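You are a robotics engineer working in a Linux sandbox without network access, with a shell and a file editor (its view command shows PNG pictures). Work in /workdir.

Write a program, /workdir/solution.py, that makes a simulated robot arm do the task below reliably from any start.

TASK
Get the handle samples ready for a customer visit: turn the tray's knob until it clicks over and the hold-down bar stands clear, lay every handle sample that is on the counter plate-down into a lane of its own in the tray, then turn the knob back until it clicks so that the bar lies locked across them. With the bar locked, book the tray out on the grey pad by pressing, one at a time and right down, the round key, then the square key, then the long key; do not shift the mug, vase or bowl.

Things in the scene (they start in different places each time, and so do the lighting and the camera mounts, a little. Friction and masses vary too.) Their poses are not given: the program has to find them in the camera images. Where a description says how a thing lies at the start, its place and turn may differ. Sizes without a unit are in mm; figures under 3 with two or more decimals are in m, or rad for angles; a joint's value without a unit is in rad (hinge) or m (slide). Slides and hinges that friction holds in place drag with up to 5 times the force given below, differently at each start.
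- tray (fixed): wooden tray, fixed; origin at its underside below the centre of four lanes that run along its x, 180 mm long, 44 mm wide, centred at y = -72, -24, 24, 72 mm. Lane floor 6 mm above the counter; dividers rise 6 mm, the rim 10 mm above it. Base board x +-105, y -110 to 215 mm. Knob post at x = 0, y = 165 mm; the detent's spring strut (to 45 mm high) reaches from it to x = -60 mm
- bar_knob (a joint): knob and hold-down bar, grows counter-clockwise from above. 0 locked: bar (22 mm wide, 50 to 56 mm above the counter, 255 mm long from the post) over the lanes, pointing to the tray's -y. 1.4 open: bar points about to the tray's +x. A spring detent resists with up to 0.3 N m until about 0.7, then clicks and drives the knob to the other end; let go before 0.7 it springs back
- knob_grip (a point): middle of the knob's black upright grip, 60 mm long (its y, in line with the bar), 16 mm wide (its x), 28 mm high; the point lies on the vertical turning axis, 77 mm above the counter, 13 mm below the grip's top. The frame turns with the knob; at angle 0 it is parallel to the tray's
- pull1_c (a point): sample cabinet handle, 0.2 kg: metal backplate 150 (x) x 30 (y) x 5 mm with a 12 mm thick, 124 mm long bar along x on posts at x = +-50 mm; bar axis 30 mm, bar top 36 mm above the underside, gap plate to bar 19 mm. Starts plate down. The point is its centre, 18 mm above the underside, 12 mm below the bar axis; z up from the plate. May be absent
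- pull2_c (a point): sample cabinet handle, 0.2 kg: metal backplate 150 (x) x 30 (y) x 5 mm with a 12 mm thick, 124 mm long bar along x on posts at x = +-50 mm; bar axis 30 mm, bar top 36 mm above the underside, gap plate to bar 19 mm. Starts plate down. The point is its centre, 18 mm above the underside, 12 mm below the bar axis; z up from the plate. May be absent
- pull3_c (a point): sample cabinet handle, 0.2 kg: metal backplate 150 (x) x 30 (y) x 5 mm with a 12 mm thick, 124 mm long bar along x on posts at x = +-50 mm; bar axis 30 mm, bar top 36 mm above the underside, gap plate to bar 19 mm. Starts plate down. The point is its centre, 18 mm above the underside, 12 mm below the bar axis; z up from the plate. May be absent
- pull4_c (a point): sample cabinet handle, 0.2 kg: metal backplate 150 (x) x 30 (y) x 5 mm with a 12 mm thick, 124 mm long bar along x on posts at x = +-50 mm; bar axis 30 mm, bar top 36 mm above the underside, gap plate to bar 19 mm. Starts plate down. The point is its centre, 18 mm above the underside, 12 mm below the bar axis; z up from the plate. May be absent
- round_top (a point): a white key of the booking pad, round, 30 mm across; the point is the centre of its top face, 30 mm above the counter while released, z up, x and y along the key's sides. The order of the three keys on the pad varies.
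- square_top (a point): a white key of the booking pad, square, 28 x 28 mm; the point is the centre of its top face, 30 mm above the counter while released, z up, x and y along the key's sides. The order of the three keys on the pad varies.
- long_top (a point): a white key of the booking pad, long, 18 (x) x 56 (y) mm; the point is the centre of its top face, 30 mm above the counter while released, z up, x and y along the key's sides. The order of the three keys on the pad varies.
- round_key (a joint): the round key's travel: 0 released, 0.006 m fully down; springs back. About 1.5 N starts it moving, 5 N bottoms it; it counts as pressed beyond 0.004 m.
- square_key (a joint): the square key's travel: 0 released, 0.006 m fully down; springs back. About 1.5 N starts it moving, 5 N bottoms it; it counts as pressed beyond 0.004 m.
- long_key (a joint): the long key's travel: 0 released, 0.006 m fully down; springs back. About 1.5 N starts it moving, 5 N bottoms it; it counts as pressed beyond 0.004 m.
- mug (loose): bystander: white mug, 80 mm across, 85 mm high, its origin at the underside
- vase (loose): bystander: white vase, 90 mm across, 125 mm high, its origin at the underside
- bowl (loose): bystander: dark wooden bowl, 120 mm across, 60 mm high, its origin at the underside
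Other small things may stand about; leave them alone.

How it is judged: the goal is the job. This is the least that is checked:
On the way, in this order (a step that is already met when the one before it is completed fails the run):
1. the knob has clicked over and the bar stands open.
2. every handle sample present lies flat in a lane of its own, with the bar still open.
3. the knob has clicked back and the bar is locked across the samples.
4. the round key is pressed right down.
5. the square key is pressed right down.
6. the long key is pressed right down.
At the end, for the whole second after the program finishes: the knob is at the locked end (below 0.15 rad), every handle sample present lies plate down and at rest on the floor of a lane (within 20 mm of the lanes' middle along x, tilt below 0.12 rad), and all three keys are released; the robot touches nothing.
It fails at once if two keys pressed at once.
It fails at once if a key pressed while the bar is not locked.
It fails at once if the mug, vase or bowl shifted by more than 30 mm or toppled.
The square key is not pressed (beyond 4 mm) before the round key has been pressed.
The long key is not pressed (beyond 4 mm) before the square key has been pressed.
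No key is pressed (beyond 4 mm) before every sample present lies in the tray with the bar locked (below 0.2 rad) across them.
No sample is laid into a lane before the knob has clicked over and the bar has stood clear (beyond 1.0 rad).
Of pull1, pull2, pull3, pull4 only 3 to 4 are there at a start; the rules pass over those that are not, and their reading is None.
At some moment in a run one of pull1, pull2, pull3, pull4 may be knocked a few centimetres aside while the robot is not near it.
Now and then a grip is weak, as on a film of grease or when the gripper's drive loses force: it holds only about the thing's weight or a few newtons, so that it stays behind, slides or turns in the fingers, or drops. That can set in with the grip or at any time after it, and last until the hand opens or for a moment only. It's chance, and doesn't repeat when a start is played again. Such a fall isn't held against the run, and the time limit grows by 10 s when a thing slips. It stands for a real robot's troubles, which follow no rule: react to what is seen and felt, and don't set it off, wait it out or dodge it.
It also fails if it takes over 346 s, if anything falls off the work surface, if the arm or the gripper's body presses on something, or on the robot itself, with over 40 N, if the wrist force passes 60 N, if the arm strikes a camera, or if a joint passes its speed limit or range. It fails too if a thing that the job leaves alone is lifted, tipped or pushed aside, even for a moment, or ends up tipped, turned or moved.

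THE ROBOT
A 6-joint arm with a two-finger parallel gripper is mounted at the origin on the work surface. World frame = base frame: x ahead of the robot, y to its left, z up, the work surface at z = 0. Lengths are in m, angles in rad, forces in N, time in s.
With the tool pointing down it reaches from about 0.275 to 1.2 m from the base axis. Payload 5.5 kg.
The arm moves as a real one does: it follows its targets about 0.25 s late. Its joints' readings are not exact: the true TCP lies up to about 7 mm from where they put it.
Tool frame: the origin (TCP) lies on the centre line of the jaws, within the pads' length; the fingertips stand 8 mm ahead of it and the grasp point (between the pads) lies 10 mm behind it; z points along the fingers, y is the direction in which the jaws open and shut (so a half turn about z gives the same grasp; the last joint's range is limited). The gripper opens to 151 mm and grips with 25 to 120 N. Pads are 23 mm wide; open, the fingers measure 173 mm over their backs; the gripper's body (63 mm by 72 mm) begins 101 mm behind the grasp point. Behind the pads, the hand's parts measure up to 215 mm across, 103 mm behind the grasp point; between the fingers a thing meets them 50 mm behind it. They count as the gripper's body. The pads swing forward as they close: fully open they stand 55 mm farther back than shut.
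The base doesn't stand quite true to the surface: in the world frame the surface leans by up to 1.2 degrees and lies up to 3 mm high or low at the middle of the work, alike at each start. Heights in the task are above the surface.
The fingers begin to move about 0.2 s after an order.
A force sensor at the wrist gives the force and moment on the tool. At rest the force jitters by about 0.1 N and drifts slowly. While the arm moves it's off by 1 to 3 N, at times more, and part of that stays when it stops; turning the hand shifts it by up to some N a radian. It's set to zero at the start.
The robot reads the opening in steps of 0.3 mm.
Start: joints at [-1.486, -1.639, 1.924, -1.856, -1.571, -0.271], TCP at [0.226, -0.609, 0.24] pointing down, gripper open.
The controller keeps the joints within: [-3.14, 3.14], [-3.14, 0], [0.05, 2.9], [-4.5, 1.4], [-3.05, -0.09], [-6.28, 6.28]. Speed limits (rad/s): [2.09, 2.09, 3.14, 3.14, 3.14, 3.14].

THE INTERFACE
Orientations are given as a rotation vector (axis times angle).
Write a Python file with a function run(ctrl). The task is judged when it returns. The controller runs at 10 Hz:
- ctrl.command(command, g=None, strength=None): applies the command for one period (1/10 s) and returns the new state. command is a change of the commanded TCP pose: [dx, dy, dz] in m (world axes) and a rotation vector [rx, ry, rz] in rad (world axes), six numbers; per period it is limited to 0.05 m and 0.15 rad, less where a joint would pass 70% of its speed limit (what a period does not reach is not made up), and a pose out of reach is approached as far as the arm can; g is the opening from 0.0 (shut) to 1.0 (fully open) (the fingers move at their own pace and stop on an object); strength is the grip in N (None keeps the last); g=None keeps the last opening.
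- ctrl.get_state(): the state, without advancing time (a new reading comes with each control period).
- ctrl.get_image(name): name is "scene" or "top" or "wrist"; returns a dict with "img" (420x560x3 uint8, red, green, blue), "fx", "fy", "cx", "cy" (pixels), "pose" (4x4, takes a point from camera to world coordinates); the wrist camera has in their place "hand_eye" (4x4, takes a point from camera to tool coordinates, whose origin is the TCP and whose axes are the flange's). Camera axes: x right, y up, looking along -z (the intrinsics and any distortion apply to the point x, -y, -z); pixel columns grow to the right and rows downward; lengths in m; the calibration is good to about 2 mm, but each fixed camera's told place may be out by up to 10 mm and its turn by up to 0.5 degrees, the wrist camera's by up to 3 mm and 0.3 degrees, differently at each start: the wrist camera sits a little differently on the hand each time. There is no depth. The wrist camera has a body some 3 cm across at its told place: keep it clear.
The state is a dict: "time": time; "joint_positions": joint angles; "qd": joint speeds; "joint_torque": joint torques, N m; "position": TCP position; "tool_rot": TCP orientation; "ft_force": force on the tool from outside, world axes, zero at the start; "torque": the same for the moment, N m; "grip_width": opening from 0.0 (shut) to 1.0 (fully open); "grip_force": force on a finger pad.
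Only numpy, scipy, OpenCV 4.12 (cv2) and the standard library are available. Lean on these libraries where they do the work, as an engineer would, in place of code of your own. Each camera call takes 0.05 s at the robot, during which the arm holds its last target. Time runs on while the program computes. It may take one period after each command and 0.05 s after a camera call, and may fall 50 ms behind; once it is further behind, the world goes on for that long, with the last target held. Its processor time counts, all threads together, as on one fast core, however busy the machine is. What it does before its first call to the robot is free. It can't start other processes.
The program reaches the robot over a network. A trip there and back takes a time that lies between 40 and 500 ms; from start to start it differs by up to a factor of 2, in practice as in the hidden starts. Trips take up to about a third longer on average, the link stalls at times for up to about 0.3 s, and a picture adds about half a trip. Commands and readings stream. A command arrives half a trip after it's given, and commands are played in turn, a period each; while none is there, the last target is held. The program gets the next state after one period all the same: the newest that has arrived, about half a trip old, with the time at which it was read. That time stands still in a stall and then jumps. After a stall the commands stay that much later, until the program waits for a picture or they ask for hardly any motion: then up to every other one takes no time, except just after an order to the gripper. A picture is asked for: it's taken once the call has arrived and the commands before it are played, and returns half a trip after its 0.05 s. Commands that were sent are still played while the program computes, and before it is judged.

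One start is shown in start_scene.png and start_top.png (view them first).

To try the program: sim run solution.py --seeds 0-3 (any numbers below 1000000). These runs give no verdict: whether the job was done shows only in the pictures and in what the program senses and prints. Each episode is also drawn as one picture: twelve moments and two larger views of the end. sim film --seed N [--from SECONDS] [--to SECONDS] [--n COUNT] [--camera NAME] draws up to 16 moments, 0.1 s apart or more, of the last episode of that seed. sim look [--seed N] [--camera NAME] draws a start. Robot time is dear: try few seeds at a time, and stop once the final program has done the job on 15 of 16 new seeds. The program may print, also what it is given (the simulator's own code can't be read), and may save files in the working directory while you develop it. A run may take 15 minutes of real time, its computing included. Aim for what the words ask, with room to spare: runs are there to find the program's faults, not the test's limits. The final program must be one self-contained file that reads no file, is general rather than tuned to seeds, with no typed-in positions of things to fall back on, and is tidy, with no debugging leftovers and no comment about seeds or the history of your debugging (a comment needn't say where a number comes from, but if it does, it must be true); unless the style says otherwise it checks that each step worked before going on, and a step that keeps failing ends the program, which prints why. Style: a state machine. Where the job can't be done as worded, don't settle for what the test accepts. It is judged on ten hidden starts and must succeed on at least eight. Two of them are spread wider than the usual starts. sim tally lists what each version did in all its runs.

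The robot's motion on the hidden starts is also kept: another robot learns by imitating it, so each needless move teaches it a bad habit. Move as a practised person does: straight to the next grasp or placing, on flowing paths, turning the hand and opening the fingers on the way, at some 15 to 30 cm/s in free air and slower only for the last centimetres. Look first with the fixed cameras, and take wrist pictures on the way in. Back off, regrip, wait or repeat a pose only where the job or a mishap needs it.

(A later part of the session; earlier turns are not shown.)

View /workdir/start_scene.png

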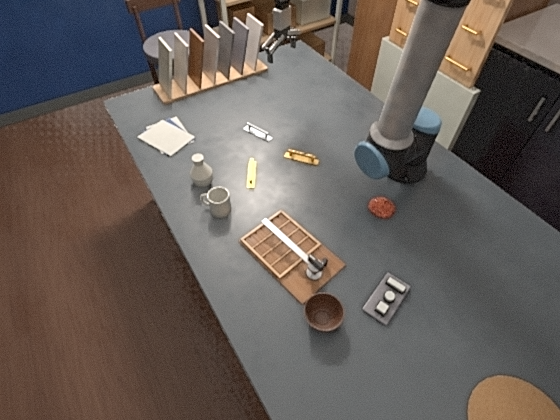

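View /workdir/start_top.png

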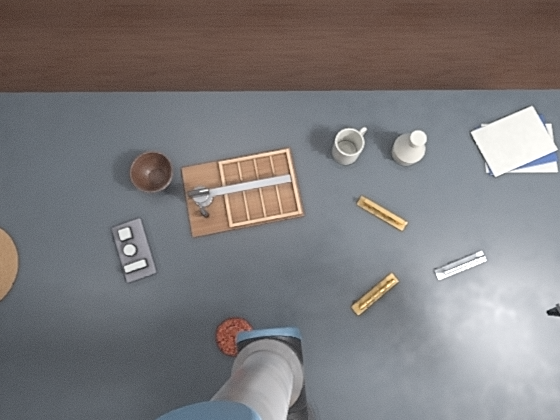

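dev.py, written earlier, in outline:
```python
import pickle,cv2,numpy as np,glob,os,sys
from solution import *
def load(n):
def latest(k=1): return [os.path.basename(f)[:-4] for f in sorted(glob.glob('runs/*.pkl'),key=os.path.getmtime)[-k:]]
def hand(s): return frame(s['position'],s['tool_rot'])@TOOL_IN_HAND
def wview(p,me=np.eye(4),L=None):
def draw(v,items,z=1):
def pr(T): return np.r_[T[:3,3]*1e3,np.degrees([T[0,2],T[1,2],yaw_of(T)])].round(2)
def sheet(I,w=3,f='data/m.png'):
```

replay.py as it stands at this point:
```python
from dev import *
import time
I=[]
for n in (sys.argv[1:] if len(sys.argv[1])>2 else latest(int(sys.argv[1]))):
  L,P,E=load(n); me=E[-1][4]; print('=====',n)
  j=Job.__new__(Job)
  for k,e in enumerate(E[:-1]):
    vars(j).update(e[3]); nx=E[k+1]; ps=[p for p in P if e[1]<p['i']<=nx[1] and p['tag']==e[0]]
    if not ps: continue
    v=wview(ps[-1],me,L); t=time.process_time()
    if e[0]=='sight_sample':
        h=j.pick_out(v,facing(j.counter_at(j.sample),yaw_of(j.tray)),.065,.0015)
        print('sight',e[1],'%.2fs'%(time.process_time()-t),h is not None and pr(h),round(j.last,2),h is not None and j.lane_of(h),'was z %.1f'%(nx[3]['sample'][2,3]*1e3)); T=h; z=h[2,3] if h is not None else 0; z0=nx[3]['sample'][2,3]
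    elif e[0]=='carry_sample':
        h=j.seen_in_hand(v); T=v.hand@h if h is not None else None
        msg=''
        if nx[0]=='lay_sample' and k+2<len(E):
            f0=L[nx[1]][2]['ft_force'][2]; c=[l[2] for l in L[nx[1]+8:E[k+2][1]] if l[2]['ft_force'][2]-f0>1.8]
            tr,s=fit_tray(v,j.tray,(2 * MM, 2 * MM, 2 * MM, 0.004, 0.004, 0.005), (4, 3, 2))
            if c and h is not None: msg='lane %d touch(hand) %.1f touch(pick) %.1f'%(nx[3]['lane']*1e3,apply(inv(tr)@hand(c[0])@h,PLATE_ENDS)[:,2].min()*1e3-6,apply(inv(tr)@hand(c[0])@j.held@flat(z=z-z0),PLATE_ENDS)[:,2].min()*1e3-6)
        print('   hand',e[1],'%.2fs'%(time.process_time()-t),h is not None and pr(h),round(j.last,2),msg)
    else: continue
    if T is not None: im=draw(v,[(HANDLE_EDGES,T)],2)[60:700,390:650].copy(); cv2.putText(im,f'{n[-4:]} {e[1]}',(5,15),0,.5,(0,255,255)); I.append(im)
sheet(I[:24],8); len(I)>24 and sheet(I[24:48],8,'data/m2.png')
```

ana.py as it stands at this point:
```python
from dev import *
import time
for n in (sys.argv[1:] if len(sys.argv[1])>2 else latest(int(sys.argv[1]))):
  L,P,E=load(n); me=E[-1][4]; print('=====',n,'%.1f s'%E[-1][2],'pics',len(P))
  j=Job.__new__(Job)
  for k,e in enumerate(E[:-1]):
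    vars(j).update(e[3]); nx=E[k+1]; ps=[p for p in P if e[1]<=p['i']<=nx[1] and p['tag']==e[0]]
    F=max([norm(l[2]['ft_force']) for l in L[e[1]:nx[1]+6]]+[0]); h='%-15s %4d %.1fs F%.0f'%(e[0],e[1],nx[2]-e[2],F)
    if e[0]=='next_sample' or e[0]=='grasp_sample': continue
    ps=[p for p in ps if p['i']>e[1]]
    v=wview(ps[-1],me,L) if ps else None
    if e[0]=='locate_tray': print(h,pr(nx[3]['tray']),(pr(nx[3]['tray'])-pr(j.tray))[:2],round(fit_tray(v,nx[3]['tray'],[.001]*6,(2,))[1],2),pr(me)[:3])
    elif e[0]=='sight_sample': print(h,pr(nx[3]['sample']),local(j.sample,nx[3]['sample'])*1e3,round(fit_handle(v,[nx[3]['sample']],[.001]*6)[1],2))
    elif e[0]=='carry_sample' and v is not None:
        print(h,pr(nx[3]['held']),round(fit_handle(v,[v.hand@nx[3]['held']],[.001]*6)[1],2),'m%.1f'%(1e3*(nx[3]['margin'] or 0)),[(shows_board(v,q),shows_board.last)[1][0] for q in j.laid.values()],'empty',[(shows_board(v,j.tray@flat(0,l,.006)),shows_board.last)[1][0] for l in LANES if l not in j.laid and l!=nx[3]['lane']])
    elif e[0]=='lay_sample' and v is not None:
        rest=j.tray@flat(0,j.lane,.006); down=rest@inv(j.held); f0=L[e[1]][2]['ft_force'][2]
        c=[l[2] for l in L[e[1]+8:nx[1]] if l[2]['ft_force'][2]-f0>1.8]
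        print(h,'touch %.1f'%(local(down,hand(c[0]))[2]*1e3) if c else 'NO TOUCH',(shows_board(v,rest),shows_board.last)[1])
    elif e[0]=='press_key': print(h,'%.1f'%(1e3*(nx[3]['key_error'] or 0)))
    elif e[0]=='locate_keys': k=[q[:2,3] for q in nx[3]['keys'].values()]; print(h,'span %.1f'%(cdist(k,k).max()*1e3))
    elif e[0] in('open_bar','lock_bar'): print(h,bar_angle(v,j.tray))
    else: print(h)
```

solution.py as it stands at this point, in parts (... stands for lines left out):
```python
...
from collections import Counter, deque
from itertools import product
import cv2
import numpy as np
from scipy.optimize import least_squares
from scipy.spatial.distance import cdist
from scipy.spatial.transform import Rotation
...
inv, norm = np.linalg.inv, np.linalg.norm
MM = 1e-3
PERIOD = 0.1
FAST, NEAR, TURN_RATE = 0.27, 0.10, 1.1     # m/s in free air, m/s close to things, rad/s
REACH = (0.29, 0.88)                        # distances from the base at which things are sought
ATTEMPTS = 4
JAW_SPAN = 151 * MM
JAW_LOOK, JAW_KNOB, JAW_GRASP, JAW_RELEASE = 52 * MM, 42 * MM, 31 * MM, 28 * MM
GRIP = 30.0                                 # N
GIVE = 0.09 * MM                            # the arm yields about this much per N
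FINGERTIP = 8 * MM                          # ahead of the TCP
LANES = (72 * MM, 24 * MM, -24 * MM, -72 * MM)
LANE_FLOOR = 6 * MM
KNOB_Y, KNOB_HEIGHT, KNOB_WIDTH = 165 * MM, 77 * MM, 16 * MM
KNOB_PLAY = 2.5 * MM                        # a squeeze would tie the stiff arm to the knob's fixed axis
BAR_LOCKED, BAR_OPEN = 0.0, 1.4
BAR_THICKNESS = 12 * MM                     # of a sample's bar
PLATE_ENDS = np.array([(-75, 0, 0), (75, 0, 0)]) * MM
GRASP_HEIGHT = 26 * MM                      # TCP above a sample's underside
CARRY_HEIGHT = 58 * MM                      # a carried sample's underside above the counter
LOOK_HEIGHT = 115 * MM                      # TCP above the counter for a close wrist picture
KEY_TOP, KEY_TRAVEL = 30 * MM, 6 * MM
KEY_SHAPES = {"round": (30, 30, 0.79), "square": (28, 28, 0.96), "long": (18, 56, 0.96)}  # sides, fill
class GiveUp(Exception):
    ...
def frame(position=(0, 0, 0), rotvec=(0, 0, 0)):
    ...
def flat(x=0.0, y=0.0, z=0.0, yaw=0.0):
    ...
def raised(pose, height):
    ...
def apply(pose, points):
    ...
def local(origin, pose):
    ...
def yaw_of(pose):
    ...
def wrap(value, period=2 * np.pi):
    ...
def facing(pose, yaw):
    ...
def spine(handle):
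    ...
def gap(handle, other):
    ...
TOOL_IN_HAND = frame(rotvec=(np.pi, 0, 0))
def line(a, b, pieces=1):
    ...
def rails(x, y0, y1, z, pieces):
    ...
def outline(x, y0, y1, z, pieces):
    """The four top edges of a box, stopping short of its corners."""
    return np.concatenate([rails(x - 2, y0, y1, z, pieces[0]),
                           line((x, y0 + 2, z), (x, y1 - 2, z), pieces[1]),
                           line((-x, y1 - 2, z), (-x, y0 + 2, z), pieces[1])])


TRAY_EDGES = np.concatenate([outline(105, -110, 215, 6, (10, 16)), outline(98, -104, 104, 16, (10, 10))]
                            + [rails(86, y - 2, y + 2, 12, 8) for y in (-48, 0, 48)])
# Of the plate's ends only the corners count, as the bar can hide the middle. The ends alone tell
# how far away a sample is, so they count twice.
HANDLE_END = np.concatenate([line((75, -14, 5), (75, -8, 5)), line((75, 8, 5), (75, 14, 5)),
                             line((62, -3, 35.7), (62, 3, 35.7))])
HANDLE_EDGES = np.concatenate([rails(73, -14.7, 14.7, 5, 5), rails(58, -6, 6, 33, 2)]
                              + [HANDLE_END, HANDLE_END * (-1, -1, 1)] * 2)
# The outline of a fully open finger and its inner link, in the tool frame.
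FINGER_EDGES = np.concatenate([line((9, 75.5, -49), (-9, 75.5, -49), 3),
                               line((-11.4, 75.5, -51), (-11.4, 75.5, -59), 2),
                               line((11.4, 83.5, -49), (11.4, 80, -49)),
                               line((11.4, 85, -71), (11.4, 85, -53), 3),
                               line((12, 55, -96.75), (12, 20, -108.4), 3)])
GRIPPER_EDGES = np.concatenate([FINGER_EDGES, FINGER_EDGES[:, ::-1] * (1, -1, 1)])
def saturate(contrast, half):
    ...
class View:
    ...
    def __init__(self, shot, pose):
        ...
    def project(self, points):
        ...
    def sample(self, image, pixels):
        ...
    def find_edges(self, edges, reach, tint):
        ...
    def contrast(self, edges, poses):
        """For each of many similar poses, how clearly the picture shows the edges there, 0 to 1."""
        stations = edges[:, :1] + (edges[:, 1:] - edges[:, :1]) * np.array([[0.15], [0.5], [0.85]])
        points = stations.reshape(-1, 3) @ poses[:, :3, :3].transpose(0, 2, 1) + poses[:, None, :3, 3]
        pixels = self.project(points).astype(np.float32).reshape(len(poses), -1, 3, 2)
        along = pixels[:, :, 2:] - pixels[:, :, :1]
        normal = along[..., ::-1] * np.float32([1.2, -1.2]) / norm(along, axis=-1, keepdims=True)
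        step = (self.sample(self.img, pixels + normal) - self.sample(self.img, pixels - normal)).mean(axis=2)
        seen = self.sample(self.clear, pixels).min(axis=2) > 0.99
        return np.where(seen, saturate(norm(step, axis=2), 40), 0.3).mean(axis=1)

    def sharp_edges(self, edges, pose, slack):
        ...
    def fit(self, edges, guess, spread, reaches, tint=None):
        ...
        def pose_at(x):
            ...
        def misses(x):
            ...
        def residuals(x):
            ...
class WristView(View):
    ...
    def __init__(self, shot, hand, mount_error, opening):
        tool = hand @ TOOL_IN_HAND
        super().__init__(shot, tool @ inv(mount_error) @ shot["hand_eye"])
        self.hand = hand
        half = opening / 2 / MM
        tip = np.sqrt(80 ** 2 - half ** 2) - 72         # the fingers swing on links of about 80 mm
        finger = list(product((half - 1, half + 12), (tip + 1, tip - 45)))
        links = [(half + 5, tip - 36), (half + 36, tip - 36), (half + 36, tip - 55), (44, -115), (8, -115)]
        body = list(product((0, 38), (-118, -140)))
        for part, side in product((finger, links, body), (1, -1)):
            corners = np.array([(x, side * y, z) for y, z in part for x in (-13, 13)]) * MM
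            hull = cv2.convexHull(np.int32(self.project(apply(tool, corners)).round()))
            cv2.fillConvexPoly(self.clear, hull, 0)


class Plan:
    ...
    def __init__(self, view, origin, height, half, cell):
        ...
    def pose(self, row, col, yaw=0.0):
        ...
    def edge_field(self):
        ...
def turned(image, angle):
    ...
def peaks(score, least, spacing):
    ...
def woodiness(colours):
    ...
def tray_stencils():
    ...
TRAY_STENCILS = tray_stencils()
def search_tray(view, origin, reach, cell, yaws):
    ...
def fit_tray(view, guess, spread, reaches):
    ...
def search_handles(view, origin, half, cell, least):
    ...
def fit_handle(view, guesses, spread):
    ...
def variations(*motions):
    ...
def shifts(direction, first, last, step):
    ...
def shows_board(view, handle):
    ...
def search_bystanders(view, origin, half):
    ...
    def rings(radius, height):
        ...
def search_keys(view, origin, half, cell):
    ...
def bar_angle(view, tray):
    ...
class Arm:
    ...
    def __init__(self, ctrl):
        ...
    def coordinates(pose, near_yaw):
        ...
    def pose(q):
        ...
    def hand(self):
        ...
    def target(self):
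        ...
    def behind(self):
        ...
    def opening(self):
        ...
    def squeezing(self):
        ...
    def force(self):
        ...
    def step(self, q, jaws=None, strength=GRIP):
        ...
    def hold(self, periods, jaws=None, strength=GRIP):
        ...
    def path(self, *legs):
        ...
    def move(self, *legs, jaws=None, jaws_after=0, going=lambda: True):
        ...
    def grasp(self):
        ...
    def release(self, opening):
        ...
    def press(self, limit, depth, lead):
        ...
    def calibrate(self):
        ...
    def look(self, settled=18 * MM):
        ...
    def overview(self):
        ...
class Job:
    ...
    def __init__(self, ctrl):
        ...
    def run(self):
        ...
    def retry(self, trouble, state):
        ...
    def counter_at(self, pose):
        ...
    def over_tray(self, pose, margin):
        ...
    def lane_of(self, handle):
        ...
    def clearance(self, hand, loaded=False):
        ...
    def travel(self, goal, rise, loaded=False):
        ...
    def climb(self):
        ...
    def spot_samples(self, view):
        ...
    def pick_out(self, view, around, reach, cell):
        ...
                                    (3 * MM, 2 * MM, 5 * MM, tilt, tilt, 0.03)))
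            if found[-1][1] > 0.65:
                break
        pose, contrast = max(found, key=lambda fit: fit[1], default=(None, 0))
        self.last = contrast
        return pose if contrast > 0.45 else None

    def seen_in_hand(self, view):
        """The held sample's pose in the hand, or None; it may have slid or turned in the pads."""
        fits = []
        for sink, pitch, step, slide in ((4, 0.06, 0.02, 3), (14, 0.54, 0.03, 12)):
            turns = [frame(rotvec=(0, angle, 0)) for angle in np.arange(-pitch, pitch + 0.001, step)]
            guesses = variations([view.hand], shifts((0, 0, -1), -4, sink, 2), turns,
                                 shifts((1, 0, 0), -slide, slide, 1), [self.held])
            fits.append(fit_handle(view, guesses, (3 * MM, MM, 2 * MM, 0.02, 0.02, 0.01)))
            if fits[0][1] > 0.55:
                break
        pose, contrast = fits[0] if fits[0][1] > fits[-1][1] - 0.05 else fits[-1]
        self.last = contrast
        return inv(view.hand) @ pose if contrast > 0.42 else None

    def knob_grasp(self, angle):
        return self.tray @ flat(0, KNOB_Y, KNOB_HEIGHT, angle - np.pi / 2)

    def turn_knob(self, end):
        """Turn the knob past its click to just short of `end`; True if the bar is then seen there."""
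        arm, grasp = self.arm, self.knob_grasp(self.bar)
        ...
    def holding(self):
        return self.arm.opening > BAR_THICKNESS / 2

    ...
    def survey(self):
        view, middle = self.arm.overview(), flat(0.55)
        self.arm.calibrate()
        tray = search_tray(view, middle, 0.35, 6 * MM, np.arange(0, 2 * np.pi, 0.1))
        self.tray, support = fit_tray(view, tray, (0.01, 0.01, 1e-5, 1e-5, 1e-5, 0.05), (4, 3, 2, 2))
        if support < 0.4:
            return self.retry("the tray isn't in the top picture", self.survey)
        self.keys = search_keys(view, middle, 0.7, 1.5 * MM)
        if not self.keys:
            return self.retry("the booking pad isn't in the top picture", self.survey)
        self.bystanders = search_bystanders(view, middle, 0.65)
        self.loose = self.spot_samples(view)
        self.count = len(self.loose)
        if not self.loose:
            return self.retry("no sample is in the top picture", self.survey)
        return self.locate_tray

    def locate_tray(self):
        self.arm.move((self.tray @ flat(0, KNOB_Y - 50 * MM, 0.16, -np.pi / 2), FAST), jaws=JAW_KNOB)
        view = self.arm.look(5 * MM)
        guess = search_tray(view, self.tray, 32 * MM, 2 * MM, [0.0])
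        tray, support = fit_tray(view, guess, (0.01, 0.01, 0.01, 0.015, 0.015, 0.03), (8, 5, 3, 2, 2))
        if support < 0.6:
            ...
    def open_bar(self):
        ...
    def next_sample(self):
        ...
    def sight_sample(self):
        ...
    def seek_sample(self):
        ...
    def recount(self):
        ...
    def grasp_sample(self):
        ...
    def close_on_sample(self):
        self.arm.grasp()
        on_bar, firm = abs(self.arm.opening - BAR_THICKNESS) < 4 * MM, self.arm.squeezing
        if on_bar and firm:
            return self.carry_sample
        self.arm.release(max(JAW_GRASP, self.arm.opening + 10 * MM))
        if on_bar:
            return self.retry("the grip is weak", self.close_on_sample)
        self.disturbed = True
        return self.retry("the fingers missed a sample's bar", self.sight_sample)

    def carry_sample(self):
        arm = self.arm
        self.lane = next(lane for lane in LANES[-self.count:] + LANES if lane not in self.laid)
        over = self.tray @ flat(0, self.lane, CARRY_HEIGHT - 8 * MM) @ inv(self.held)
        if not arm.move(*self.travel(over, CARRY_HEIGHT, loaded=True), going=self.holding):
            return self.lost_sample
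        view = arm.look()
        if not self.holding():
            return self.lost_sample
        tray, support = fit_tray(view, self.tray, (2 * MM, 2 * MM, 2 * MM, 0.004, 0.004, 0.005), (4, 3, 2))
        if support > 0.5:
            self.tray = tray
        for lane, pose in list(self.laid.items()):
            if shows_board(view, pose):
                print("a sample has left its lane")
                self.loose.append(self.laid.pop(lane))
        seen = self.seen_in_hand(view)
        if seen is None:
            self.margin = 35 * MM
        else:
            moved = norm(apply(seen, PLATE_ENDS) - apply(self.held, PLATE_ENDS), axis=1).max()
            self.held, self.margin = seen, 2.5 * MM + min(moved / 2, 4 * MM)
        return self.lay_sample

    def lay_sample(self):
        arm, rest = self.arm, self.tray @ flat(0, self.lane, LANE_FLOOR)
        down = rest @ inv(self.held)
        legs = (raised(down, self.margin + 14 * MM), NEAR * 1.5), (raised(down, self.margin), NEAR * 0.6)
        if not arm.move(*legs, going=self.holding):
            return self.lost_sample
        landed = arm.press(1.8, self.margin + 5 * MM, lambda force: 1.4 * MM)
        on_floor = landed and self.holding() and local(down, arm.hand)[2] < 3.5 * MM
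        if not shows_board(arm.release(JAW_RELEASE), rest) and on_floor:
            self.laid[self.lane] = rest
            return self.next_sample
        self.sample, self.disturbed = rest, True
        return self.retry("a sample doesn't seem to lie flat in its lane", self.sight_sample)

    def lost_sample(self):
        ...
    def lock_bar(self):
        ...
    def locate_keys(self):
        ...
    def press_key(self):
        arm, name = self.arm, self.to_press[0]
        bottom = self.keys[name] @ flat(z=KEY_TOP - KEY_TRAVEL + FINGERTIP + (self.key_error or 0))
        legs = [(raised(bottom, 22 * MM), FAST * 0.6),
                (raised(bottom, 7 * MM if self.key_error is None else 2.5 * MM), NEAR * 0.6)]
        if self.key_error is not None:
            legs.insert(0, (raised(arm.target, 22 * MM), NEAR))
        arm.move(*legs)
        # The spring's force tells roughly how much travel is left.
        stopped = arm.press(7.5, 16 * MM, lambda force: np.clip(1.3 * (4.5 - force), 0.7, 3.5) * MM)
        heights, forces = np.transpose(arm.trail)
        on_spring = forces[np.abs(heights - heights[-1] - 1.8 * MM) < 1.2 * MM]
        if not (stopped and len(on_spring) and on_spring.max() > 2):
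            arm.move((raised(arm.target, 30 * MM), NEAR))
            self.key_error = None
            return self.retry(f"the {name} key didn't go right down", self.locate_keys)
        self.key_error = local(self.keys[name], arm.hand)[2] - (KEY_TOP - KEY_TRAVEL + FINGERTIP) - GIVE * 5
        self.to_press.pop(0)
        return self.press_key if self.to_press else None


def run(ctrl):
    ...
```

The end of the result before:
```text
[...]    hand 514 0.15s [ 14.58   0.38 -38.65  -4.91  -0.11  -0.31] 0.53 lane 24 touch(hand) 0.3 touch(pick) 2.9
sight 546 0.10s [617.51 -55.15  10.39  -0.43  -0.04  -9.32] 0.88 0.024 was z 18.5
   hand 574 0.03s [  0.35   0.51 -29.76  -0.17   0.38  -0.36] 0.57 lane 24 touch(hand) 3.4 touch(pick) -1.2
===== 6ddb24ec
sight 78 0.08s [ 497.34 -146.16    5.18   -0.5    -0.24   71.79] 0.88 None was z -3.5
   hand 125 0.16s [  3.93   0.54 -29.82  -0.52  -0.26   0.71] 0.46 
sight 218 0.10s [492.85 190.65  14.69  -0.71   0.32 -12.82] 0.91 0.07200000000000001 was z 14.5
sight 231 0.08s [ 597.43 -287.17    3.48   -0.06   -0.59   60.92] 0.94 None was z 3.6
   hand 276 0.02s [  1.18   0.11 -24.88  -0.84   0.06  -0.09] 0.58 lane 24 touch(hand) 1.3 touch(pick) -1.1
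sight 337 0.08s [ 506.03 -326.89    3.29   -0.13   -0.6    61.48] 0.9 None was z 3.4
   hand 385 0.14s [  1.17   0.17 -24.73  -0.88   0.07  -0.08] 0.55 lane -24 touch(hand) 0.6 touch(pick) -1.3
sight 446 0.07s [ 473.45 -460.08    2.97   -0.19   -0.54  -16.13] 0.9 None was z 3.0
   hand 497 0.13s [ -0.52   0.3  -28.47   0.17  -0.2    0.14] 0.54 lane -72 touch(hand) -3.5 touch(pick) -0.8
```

```bash
cd /workdir; python3 - <<'E'
from dev import *
I=[]
for n,i in (('6ddb1f59',236),('6ddb24ec',497),('6ddb1483',205),('6ddb14c9',312),('6ddb1483',313)):
    L,P,E=load(n); me=E[-1][4]; p=[p for p in P if p['i']>i][0]; v=wview(p,me,L)
    im=draw(v,[(HANDLE_EDGES,v.hand@flat(0,0.0005,-.026))],4)[800:1600,820:1200]; v.clear[:]=1
    print(p['state']['grip_width']*151)
    I.append(np.vstack([im,draw(v,[],4)[800:1600,820:1200]]))
sheet(I,5)
E
```

View /workdir/data/m.png

```text
8.660470822281168
9.777950928381962
10.61606100795756
9.498580901856764
9.498580901856764
```

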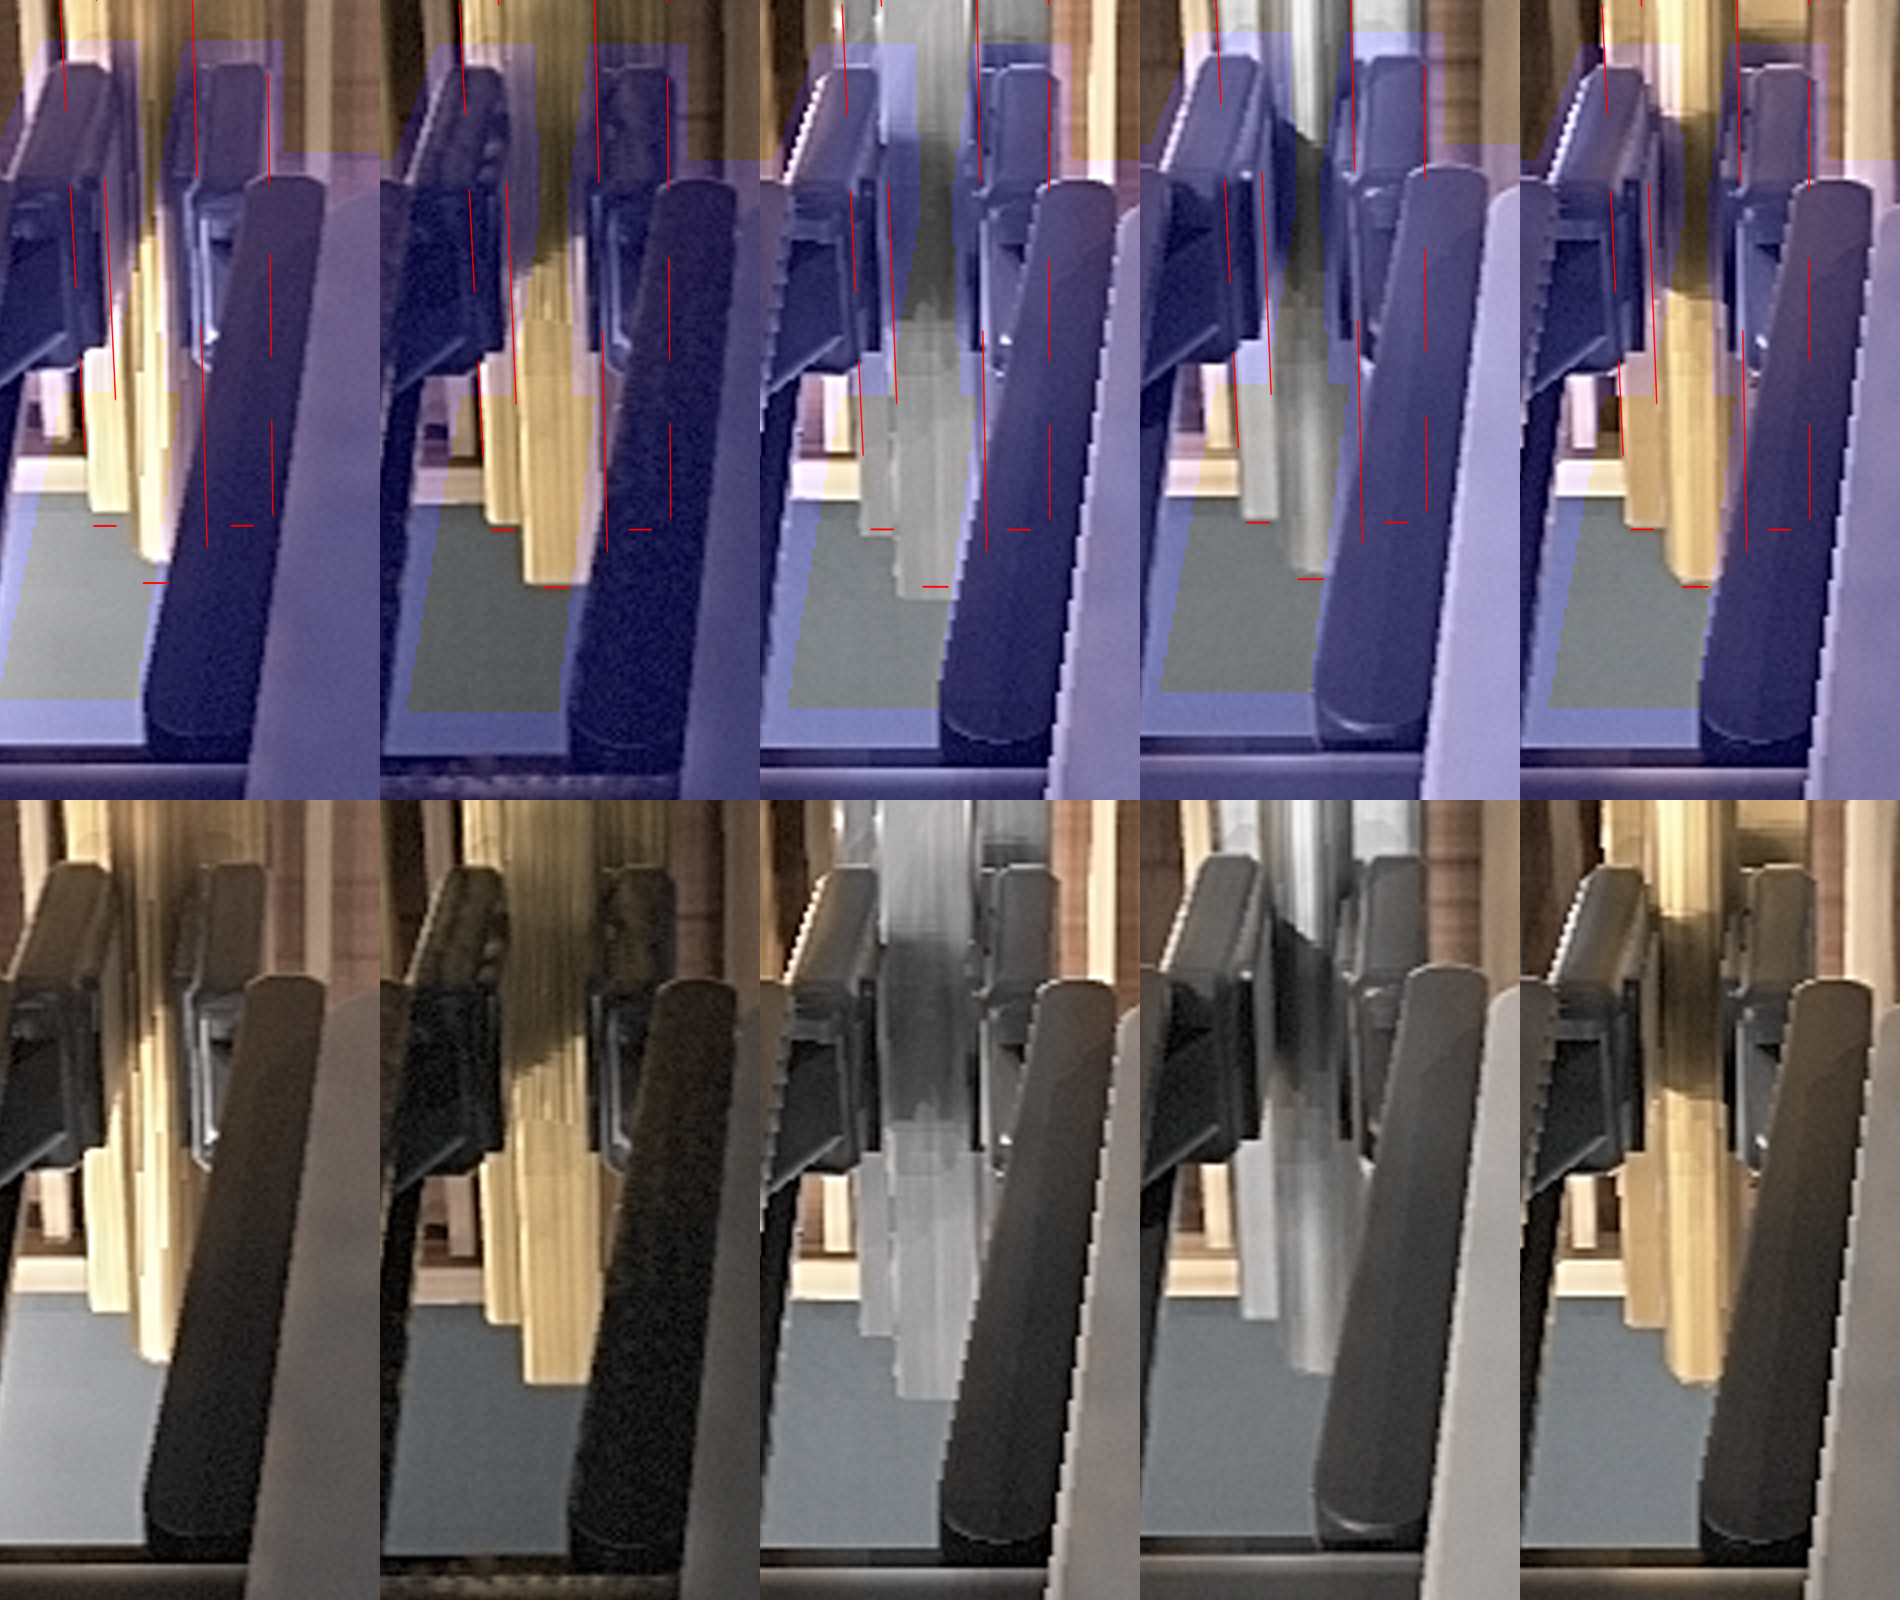

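```bash
cd /workdir; python3 - <<'E'
s=open('solution.py').read()
def rep(a,b,n=1):
    global s
    assert s.count(a)>=1,a
    s=s.replace(a,b)
rep("""line((75, -14, 5), (75, -8, 5)), line((75, 8, 5), (75, 14, 5)),
                             line((62, -3, 35.7), (62, 3, 35.7))])""","""line((75, -13.5, 5), (75, -8, 5)), line((75, 8, 5), (75, 13.5, 5))] * 2
                            + [line((62, -4, 35.6), (62, 4, 35.6), 2)])""")
rep("[HANDLE_END, HANDLE_END * (-1, -1, 1)] * 2)","[HANDLE_END, HANDLE_END * (-1, -1, 1)])")
rep("links = [(half + 5, tip - 36), (half + 36, tip - 36), (half + 36, tip - 55), (44, -115), (8, -115)]","links = [(half + 7, tip - 36), (half + 36, tip - 36), (half + 36, tip - 55), (44, -115), (9, -115)]")
rep("finger = list(product((half - 1, half + 12), (tip + 1, tip - 45)))","finger = list(product((half, half + 12), (tip, tip - 42)))")
rep("return np.where(seen, saturate(norm(step, axis=2), 40), 0.3).mean(axis=1)","return (seen * saturate(norm(step, axis=2), 40)).sum(axis=1) / (0.8 * seen.sum(axis=1) + 0.2 * len(edges))")
open('solution.py','w').write(s)
E
OMP_NUM_THREADS=1 python3 replay.py 4 | grep -v sight; python3 - <<'E'
from dev import *
# edge insets and camera constants, from all lane pictures
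obs=[]
for n in latest(5):
    L,P,E=load(n); me=E[-1][4]; j=None
    for p in P:
        if p['tag'] in('carry_sample','locate_tray','place_sample'):
            T=[e for e in E if e[1]>=p['i']][0][3]['tray']; v=wview(p,me,L)
            T,_=fit_tray(v,T,(.002,.002,.002,.004,.004,.005),(3,2))
            ed=v.sharp_edges(TRAY_EDGES,T,.1); tint=np.where(ed[:,0,2:]<.01,(1,0,-1),(.5,.8,.4))
            pt,nm,se,st=v.find_edges(apply(T,ed),2,tint); k=st>.4
            out=np.cross(ed[:,1]-ed[:,0],(0,0,1)); out/=norm(out,axis=1)[:,None]
            obs.append((v,T,ed.mean(1)[k],out[k],pt[k],nm[k],np.digitize(ed[k,0,2],(.01,.014))))
def res(x,use):
    r=[]; g=x[:8]*use
    for i,(v,T,m,o,pt,nm,gr) in enumerate(obs):
        y=x[8+6*i:14+6*i]; q=v.project(apply(T@frame(y[:3]*MM,y[3:]*.01),m+o*g[gr][:,None]*MM))
        d=(q-v.centre); q=v.centre+d*(1+g[3]*.01+g[6]*.01*((d/v.focal)**2).sum(1)[:,None])+g[4:6]
        r.append(((q-pt)*nm).sum(1))
    return np.r_[np.concatenate(r),x[:8]*.05]
for use in ([0]*8,[1,1,1,0,0,0,0,0],[1,1,1,0,0,0,1,0],[1,1,1,1,1,1,1,0]):
    r=least_squares(res,np.zeros(8+6*len(obs)),args=(np.array(use),),loss='cauchy',f_scale=.3,max_nfev=25); print(r.x[:8],r.cost,np.median(abs(r.fun)),'dz',r.x[10::6].round(1))
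E
```

```text
===== 6ddb1f59
   hand 125 0.03s [  0.62   0.12 -25.13  -0.44   0.1   -0.18] 0.66 lane 72 touch(hand) -1.2 touch(pick) -1.4
   hand 236 0.02s [ -0.13   0.28 -30.28   0.24  -0.27   0.31] 0.59 lane 24 touch(hand) -2.5 touch(pick) 2.1
   hand 326 0.17s False 0.28 
   hand 421 0.13s [  4.55   0.24 -23.23   4.37   0.06  -0.03] 0.59 
   hand 508 0.14s [ 17.18   0.02 -28.07 -10.11   0.32  -0.1 ] 0.45 lane 24 touch(hand) -6.9 touch(pick) 7.2
===== 6ddb14c9
   hand 115 0.02s [ -0.22   0.31 -26.44  -0.27   0.23   0.1 ] 0.63 lane 24 touch(hand) -0.9 touch(pick) -0.4
   hand 215 0.02s [  0.19   0.7  -26.08  -0.6    0.41  -0.32] 0.69 lane -24 touch(hand) -0.2 touch(pick) -0.2
   hand 312 0.02s [ -0.04   0.49 -27.55   0.48  -0.1    0.06] 0.68 lane -72 touch(hand) -3.0 touch(pick) -2.2
   hand 415 0.14s [ 14.15   0.16 -32.72  -1.79  -0.38  -0.62] 0.58 lane -24 touch(hand) 3.2 touch(pick) 0.8
===== 6ddb1483
   hand 114 0.03s [  0.37   0.65 -25.87  -0.5    0.5   -0.27] 0.75 lane 24 touch(hand) -0.4 touch(pick) -0.8
   hand 205 0.02s [  3.92   0.8  -22.05  -1.13  -0.04  -0.16] 0.58 lane -24 touch(hand) -4.9 touch(pick) -1.6
   hand 313 0.02s [ -0.18   0.73 -27.43   0.57   0.15   0.09] 0.74 lane -72 touch(hand) -4.9 touch(pick) -3.1
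   hand 407 0.14s [ 17.73   0.93 -37.65 -11.43   0.18  -0.44] 0.58 lane 24 touch(hand) -19.7 touch(pick) -1.3
   hand 459 0.02s [  0.49   0.95 -32.86  -1.14   0.02  -0.  ] 0.77 lane 24 touch(hand) 0.1 touch(pick) -0.6
   hand 514 0.15s [ 17.35   0.29 -26.17 -11.31  -0.2   -0.36] 0.6 lane 24 touch(hand) 4.2 touch(pick) 3.0
   hand 574 0.02s [  0.47   0.48 -31.94  -0.92   0.23  -0.23] 0.75 lane 24 touch(hand) 0.3 touch(pick) -1.0
===== 6ddb24ec
   hand 125 0.15s [  4.28   0.19 -19.07   1.28  -0.07  -0.07] 0.66 
   hand 276 0.02s [  0.73   0.49 -26.83   0.24  -0.07  -0.1 ] 0.76 lane 24 touch(hand) -2.1 touch(pick) -0.8
   hand 385 0.02s [ -0.     0.97 -30.13   2.41   0.27   0.1 ] 0.66 lane -24 touch(hand) -8.5 touch(pick) -1.3
   hand 497 0.02s [ -0.37   0.28 -27.9    0.03   0.13   0.02] 0.68 lane -72 touch(hand) -2.7 touch(pick) -0.7
[0. 0. 0. 0. 0. 0. 0. 0.] 26.419953822760935 0.10021209727997636 dz [-0.5  0.4  0.   0.1  0.1  0.1  0.1  0.3 -0.2 -0.4  0.4  0.   0.   0.   0.  -0.3  0.3  0.  -0.1  0.   0.1  0.   0.1  0.  -0.  -0.  -0.  -0.  -0.2  0.6  0.   0.   0.1]
[-0.34  0.15 -0.13  0.   -0.   -0.   -0.    0.  ] 17.078518097945718 0.0870504128254385 dz [ 0.1  0.4  0.1  0.4  0.2  0.3  0.2  0.3  0.   0.1  0.4  0.3  0.3  0.3  0.3  0.2  0.6  0.2 -0.   0.2  0.3  0.3  0.2 -0.1  0.3  0.3  0.4  0.3  0.2  0.7  0.4  0.2  0.1]
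[-0.3   0.14 -0.1  -0.    0.    0.   -0.36 -0.  ] 16.81843472586764 0.0849868402630661 dz [ 0.4  0.4  0.2  0.4  0.3  0.4  0.3  0.2  0.   0.3  0.5  0.3  0.3  0.3  0.3  0.4  0.7  0.2  0.   0.2  0.5  0.4  0.3 -0.1  0.4  0.4  0.4  0.4  0.4  0.7  0.4  0.2  0.1]
[-0.35  0.14 -0.07  2.23  0.32  3.06 -0.27 -0.  ] 16.667275926180416 0.0837855890373158 dz [-7.1 -6.2 -5.6 -6.3 -5.5 -6.4 -5.5 -6.6 -6.1 -7.3 -6.3 -6.5 -6.5 -6.5 -6.5 -7.3 -6.2 -6.6 -6.8 -6.6 -7.1 -6.5 -6.7 -7.  -6.5 -6.5 -6.4 -6.4 -7.2 -6.2 -6.4 -6.7 -6.8]
```

```bash
cd /workdir; python3 - <<'E'
s=open('solution.py').read()
def rep(a,b,n=1):
    global s
    assert s.count(a)>=1,a
    s=s.replace(a,b)
rep("outline(105, -110, 215, 6, (10, 16)), outline(98, -104, 104, 16, (10, 10))","outline(104.7, -109.7, 214.7, 6, (10, 16)), outline(98, -104, 104, 16, (10, 10))")
a=s.index("    def seen_in_hand"); b=s.index("    def knob_grasp")
s=s[:a]+'''    def check_hold(self, view):
        """The held sample's pose in the hand, and how much room to allow for doubt about it."""
        guesses = variations([view.hand], shifts((0, 0, 1), -3, 3, 1), shifts((1, 0, 0), -2, 2, 1), [self.held])
        pose, contrast = fit_handle(view, guesses, (3 * MM, MM, 2 * MM, 0.02, 0.001, 0.01))
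        sink = self.held[2, 3] - local(view.hand, pose)[2]
        self.last = contrast; self.sink=sink
        if contrast > 0.5 and abs(sink) < 3.5 * MM:
            return raised(self.held, -sink / 2), 2 * MM
        turns = [frame(rotvec=(0, pitch, 0)) for pitch in np.arange(-0.54, 0.55, 0.03)]
        guesses = variations([view.hand], shifts((0, 0, 1), -14, 4, 2), turns, shifts((1, 0, 0), -12, 12, 1), [self.held])
        pose, contrast = fit_handle(view, guesses, (3 * MM, MM, 3 * MM, 0.03, 0.03, 0.01))
        self.last = contrast
        return (inv(view.hand) @ pose, 7 * MM) if contrast > 0.5 else (self.held, 30 * MM)

'''+s[b:]
a=s.index("        seen = self.seen_in_hand"); b=s.index("        return self.lay_sample")
s=s[:a]+"        self.held, self.margin = self.check_hold(view)\n"+s[b:]
rep("arm.press(1.8, self.margin + 5 * MM,","arm.press(1.8, 2 * self.margin + 4 * MM,")
rep("local(down, arm.hand)[2] < 3.5 * MM","local(down, arm.hand)[2] < self.margin + 1.5 * MM")
rep("on_bar, firm = abs(self.arm.opening - BAR_THICKNESS) < 4 * MM, self.arm.squeezing","on_bar, firm = self.holding() and self.arm.opening < BAR_THICKNESS + 4 * MM, self.arm.squeezing")
rep("return self.arm.opening > BAR_THICKNESS / 2","return self.arm.opening > BAR_THICKNESS / 3")
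rep("else 2.5 * MM), NEAR * 0.6)]","else 1.8 * MM), NEAR * 0.6)]")
rep("np.clip(1.3 * (4.5 - force), 0.7, 3.5)","np.clip(1.3 * (4.7 - force), 1.1, 3.5)")
rep("(4.7 - force)","(4.7 - force)")
open('solution.py','w').write(s)
s=open('replay.py').read().replace("h=j.seen_in_hand(v);","h,mg=j.check_hold(v);").replace("round(j.last,2),msg","round(j.last,2),'sink %.1f m %d'%(j.sink*1e3,mg*1e3),msg"); open('replay.py','w').write(s)
s=open('ana.py').read().replace("fit_handle(v,[nx[3]['sample']],[.001]*6)[1]","v.contrast(HANDLE_EDGES,nx[3]['sample'][None])[0]").replace("fit_handle(v,[v.hand@nx[3]['held']],[.001]*6)[1]","nx[3].get('last',0)"); open('ana.py','w').write(s)
E
OMP_NUM_THREADS=1 python3 replay.py 4 | grep -v sight; cat solution.py harness.py > trial.py; sim run trial.py --seeds 0-3 | grep -v drawn; python3 ana.py 4
```

```text
===== 6ddb1f59
   hand 125 0.02s [  0.     0.   -25.79   0.     0.     0.  ] 0.65 sink -0.4 m 2 lane 72 touch(hand) -1.2 touch(pick) -1.4
   hand 236 0.17s [ -0.17   0.31 -30.43   0.27  -0.58   0.32] 0.59 sink 3.7 m 7 lane 24 touch(hand) -2.7 touch(pick) 2.1
   hand 326 0.12s [ -0.   0. -26.   0.   0.   0.] 0.31 sink -1.8 m 30 
   hand 421 0.12s [  4.61   0.19 -22.94   4.28   0.33  -0.03] 0.6 sink 0.5 m 7 
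   hand 508 0.14s [ -0.   0. -26.   0.   0.   0.] 0.48 sink 0.7 m 30 lane 24 touch(hand) 2.2 touch(pick) 7.1
===== 6ddb14c9
   hand 115 0.02s [  0.    0.  -26.5   0.    0.    0. ] 0.63 sink 1.0 m 2 lane 24 touch(hand) -0.9 touch(pick) -0.4
   hand 215 0.02s [  0.     0.   -26.58   0.     0.     0.  ] 0.66 sink 1.2 m 2 lane -24 touch(hand) -0.9 touch(pick) -0.3
   hand 312 0.02s [  0.    0.  -26.3   0.    0.    0. ] 0.65 sink 0.6 m 2 lane -72 touch(hand) -2.3 touch(pick) -2.2
   hand 415 0.13s [ 14.33   0.03 -32.2   -2.59  -0.35  -0.65] 0.58 sink 5.9 m 7 lane -24 touch(hand) 3.5 touch(pick) 0.9
===== 6ddb1483
   hand 114 0.03s [  0.     0.   -26.32   0.     0.     0.  ] 0.74 sink 0.6 m 2 lane 24 touch(hand) -1.1 touch(pick) -0.9
   hand 205 0.03s [  0.     0.   -25.12   0.     0.     0.  ] 0.53 sink -1.8 m 2 lane -24 touch(hand) -7.5 touch(pick) -1.7
   hand 313 0.02s [  0.     0.   -26.19   0.     0.     0.  ] 0.75 sink 0.4 m 2 lane -72 touch(hand) -3.2 touch(pick) -3.4
   hand 407 0.13s [ 17.48   0.95 -37.8  -10.83   0.25  -0.45] 0.59 sink 6.1 m 7 lane 24 touch(hand) -19.0 touch(pick) -1.2
   hand 459 0.13s [  0.45   0.9  -33.07  -1.1   -0.25   0.03] 0.77 sink 3.8 m 7 lane 24 touch(hand) -0.2 touch(pick) -0.7
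   hand 514 0.13s [ 17.63   0.31 -25.38 -11.88  -0.36  -0.37] 0.6 sink 5.1 m 7 lane 24 touch(hand) 4.1 touch(pick) 3.0
   hand 574 0.13s [ -0.89   0.72 -35.36   3.25   0.17  -0.46] 0.72 sink 4.2 m 7 lane 24 touch(hand) -6.7 touch(pick) -1.1
===== 6ddb24ec
   hand 125 0.13s [  4.38  -0.03 -18.87   1.16  -0.41   0.11] 0.61 sink -2.5 m 7 
   hand 276 0.02s [  0.     0.   -26.26   0.     0.     0.  ] 0.74 sink 0.5 m 2 lane 24 touch(hand) -1.2 touch(pick) -0.8
   hand 385 0.02s [  0.     0.   -26.16   0.     0.     0.  ] 0.62 sink 0.3 m 2 lane -24 touch(hand) -1.5 touch(pick) -1.4
   hand 497 0.02s [  0.     0.   -26.67   0.     0.     0.  ] 0.68 sink 1.3 m 2 lane -72 touch(hand) -1.5 touch(pick) -0.8
seed 0: ran (83.08 s, 1.39 s of it while the program computed)
  peaks (forces smoothed over 0.04 s; joint_speed as a share of its limit): {'wrist_N': 25.6, 'joint_speed': 0.52}
  printed:
    log 6fcf079a
    The samples are locked in the tray and it is booked out.
seed 1: ran (75.58 s, 1.43 s of it while the program computed)
  peaks (forces smoothed over 0.04 s; joint_speed as a share of its limit): {'wrist_N': 31.96, 'joint_speed': 0.38}
  printed:
    log 6fcf4785
    19.8 s: a sample doesn't seem to lie flat in its lane
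    The samples are locked in the tray and it is booked out.
seed 2: ran (59.43 s, 1.23 s of it while the program computed)
  peaks (forces smoothed over 0.04 s; joint_speed as a share of its limit): {'wrist_N': 26.62, 'joint_speed': 0.35}
  printed:
    log 6fcf2320
    The samples are locked in the tray and it is booked out.
seed 3: ran (62.85 s, 1.34 s of it while the program computed)
  peaks (forces smoothed over 0.04 s; joint_speed as a share of its limit): {'wrist_N': 29.93, 'joint_speed': 0.47}
  printed:
    log 6fcf1054
    The samples are locked in the tray and it is booked out.
4 run
===== 6fcf2320 57.9 s pics 15
survey             0 1.5s F2
locate_tray        0 4.0s F3 [601.35 -75.82   6.68  -0.1   -0.32  -9.49] [-9.21 -1.97] 0.73 [-1.4   0.75  0.11]
open_bar          37 3.8s F5 1.4000000000000001
sight_sample      72 2.6s F3 [ 549.39 -250.67    3.7    -0.16   -0.32    4.02] [ 1.04 -1.23 -1.92] 0.9
close_on_sample  106 0.7s F13
carry_sample     113 2.2s F11 [  0.    0.  -26.3   0.    0.    0. ] 0.73 m2.0 [] empty [1.0, 1.0, 1.0]
lay_sample       132 3.0s F16 touch -0.5 (0.11, 70)
sight_sample     159 2.8s F3 [ 402.34 -365.17    2.7    -0.38   -0.4    27.84] [ 1.08 -1.31 -2.02] 0.91
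close_on_sample  195 0.7s F12
carry_sample     202 2.6s F12 [  0.    0.  -26.2   0.    0.    0. ] 0.67 m2.0 [0.02] empty [1.0, 1.0]
lay_sample       225 3.4s F14 touch -0.9 (0.0, 70)
sight_sample     255 2.9s F3 [ 475.32 -456.84    0.49   -0.28   -0.16   -2.58] [-0.47 -2.36 -3.86] 0.92
close_on_sample  291 0.7s F10
carry_sample     298 2.7s F10 [  0.     0.   -25.93   0.     0.     0.  ] 0.77 m2.0 [0.26, 0.0] empty [1.0]
lay_sample       322 4.1s F13 touch -3.2 (0.06, 69)
lock_bar         360 4.9s F14 0.010000000000000012
locate_keys      406 2.3s F3 span 96.3
press_key        426 3.2s F26 0.4
press_key        458 2.5s F26 0.1
press_key        483 4.1s F24 0.9
===== 6fcf1054 61.3 s pics 15
survey             0 1.7s F1
locate_tray        0 4.0s F4 [469.46 -56.25   7.04  -0.01  -0.31   1.68] [1.66 6.4 ] 0.69 [ 0.99  0.12 -1.29]
open_bar          36 4.0s F21 1.4000000000000001
sight_sample      72 3.2s F3 [ 660.23 -268.19    2.72   -0.04   -0.31  -46.84] [-0.59  2.46 -3.23] 0.9
close_on_sample  110 0.7s F9
carry_sample     117 2.8s F9 [  0.     0.   -26.01   0.     0.     0.  ] 0.63 m2.0 [] empty [1.0, 1.0, 1.0]
lay_sample       141 3.6s F15 touch -1.5 (0.01, 69)
sight_sample     173 2.8s F3 [ 410.74 -355.39    3.25   -0.11   -0.45   59.74] [-5.42  0.83 -2.18] 0.79
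close_on_sample  207 0.7s F12
carry_sample     214 2.6s F12 [  0.     0.   -26.41   0.     0.     0.  ] 0.67 m2.0 [0.0] empty [1.0, 1.0]
lay_sample       236 3.2s F13 touch -0.7 (0.03, 69)
sight_sample     265 2.9s F3 [ 561.11 -432.14    2.63   -0.14   -0.4    17.76] [-3.22 -0.03 -2.43] 0.9
close_on_sample  300 0.7s F8
carry_sample     307 2.9s F8 [  0.     0.   -26.43   0.     0.     0.  ] 0.68 m2.0 [0.06, 0.29] empty [0.97]
lay_sample       332 3.9s F16 touch -1.8 (0.0, 69)
lock_bar         367 4.9s F11 0.020000000000000014
locate_keys      412 2.2s F3 span 96.6
press_key        430 3.7s F29 0.1
press_key        467 3.1s F29 -0.1
press_key        498 4.4s F29 0.0
===== 6fcf4785 74.1 s pics 22
survey             0 1.5s F1
locate_tray        0 4.7s F4 [639.48 145.96   9.09   0.03  -0.63  10.11] [  9.89 -13.9 ] 0.64 [-0.5  -2.22 -0.27]
open_bar          44 3.9s F11 1.3900000000000001
sight_sample      80 3.3s F4 [ 579.89 -170.98    4.61    0.03   -0.64   67.5 ] [-4.23 -1.62 -1.  ] 0.85
close_on_sample  118 0.7s F11
carry_sample     125 2.9s F11 [  0.     0.   -26.33   0.     0.     0.  ] 0.66 m2.0 [] empty [1.0, 1.0, 1.0]
lay_sample       151 1.7s F31 touch 4.7 (0.26, 68)
sight_sample     165 1.4s F2 [628.49 215.71  14.63  -0.75  -1.08   9.72] [ 2.57  0.13 -0.89] 0.78
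sight_sample     176 3.1s F3 [ 446.29 -264.28    3.08    0.01   -0.61   46.33] [-6.33 -4.77 -1.57] 0.84
close_on_sample  212 0.6s F24
carry_sample     218 3.2s F11 [  0.     0.   -25.52   0.     0.     0.  ] 0.58 m2.0 [0.12] empty [1.0, 1.0]
lay_sample       247 3.0s F14 touch -0.6 (0.24, 67)
sight_sample     274 3.6s F3 [ 531.7  -423.61    2.26   -0.08   -0.64  -78.55] [-1.99  1.12 -0.58] 0.86
close_on_sample  317 0.6s F18
carry_sample     323 3.7s F9 [  0.     0.   -26.64   0.     0.     0.  ] 0.68 m2.0 [0.29, 0.02] empty [1.0]
lay_sample       357 3.5s F14 touch -1.8 (0.0, 67)
sight_sample     389 4.1s F4 [ 445.49 -545.56    3.29   -0.16   -0.46   94.83] [-9.01  2.37  1.76] 0.87
close_on_sample  435 0.7s F12
carry_sample     442 3.8s F6 [  0.     0.   -26.85   0.     0.     0.  ] 0.68 m2.0 [0.32, 0.1, 0.25] empty []
lay_sample       477 3.2s F5 touch -1.3 (0.0, 67)
lock_bar         506 4.7s F15 0.010000000000000012
locate_keys      551 2.1s F3 span 95.0
press_key        569 3.3s F24 -1.4
press_key        602 2.5s F24 -1.6
press_key        627 3.9s F20 -1.6
===== 6fcf079a 81.5 s pics 18
survey             0 1.8s F1
locate_tray        0 4.8s F3 [476.29 126.03   8.44  -0.47  -0.44 -11.37] [-4.19 -2.09] 0.67 [-0.87  0.61 -0.82]
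open_bar          43 4.1s F13 1.4000000000000001
sight_sample      79 3.2s F3 [ 497.34 -146.45    4.32   -0.49   -0.46   71.74] [-4.4  -0.46 -2.19] 0.87
close_on_sample  117 0.8s F11
carry_sample     125 3.1s F11 [  0.     0.   -26.21   0.     0.     0.  ] 0.73 m2.0 [] empty [1.0, 1.0, 1.0]
lay_sample       151 3.9s F15 touch -0.9 (0.0, 69)
sight_sample     184 3.7s F4 [ 597.48 -286.89    3.77   -0.23   -0.69   60.87] [-2.36 -0.45 -2.47] 0.92
close_on_sample  227 0.8s F14
carry_sample     235 3.7s F14 [  0.     0.   -26.47   0.     0.     0.  ] 0.67 m2.0 [0.0] empty [1.0, 1.0]
lay_sample       266 3.5s F14 touch -0.4 (0.0, 69)
sight_sample     297 3.4s F3 [ 506.11 -326.96    3.62   -0.14   -0.7    61.48] [-1.86 -1.46 -1.57] 0.89
close_on_sample  337 0.8s F10
carry_sample     345 3.3s F10 [  0.     0.   -26.24   0.     0.     0.  ] 0.66 m2.0 [0.0, 0.0] empty [1.0]
lay_sample       373 3.7s F12 touch -0.6 (0.01, 69)
sight_sample     405 3.6s F3 [ 473.32 -460.37    2.96   -0.2    -0.52  -16.13] [-3.3   2.49 -0.94] 0.9
close_on_sample  448 0.8s F9
carry_sample     456 3.6s F9 [  0.     0.   -26.55   0.     0.     0.  ] 0.69 m2.0 [0.01, 0.03, 0.08] empty []
lay_sample       487 3.8s F13 touch -1.3 (0.0, 69)
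lock_bar         520 5.0s F7 0.010000000000000014
locate_keys      565 2.5s F2 span 97.0
press_key        586 4.0s F26 0.7
press_key        626 4.0s F26 0.5
press_key        666 5.1s F19 0.5
```

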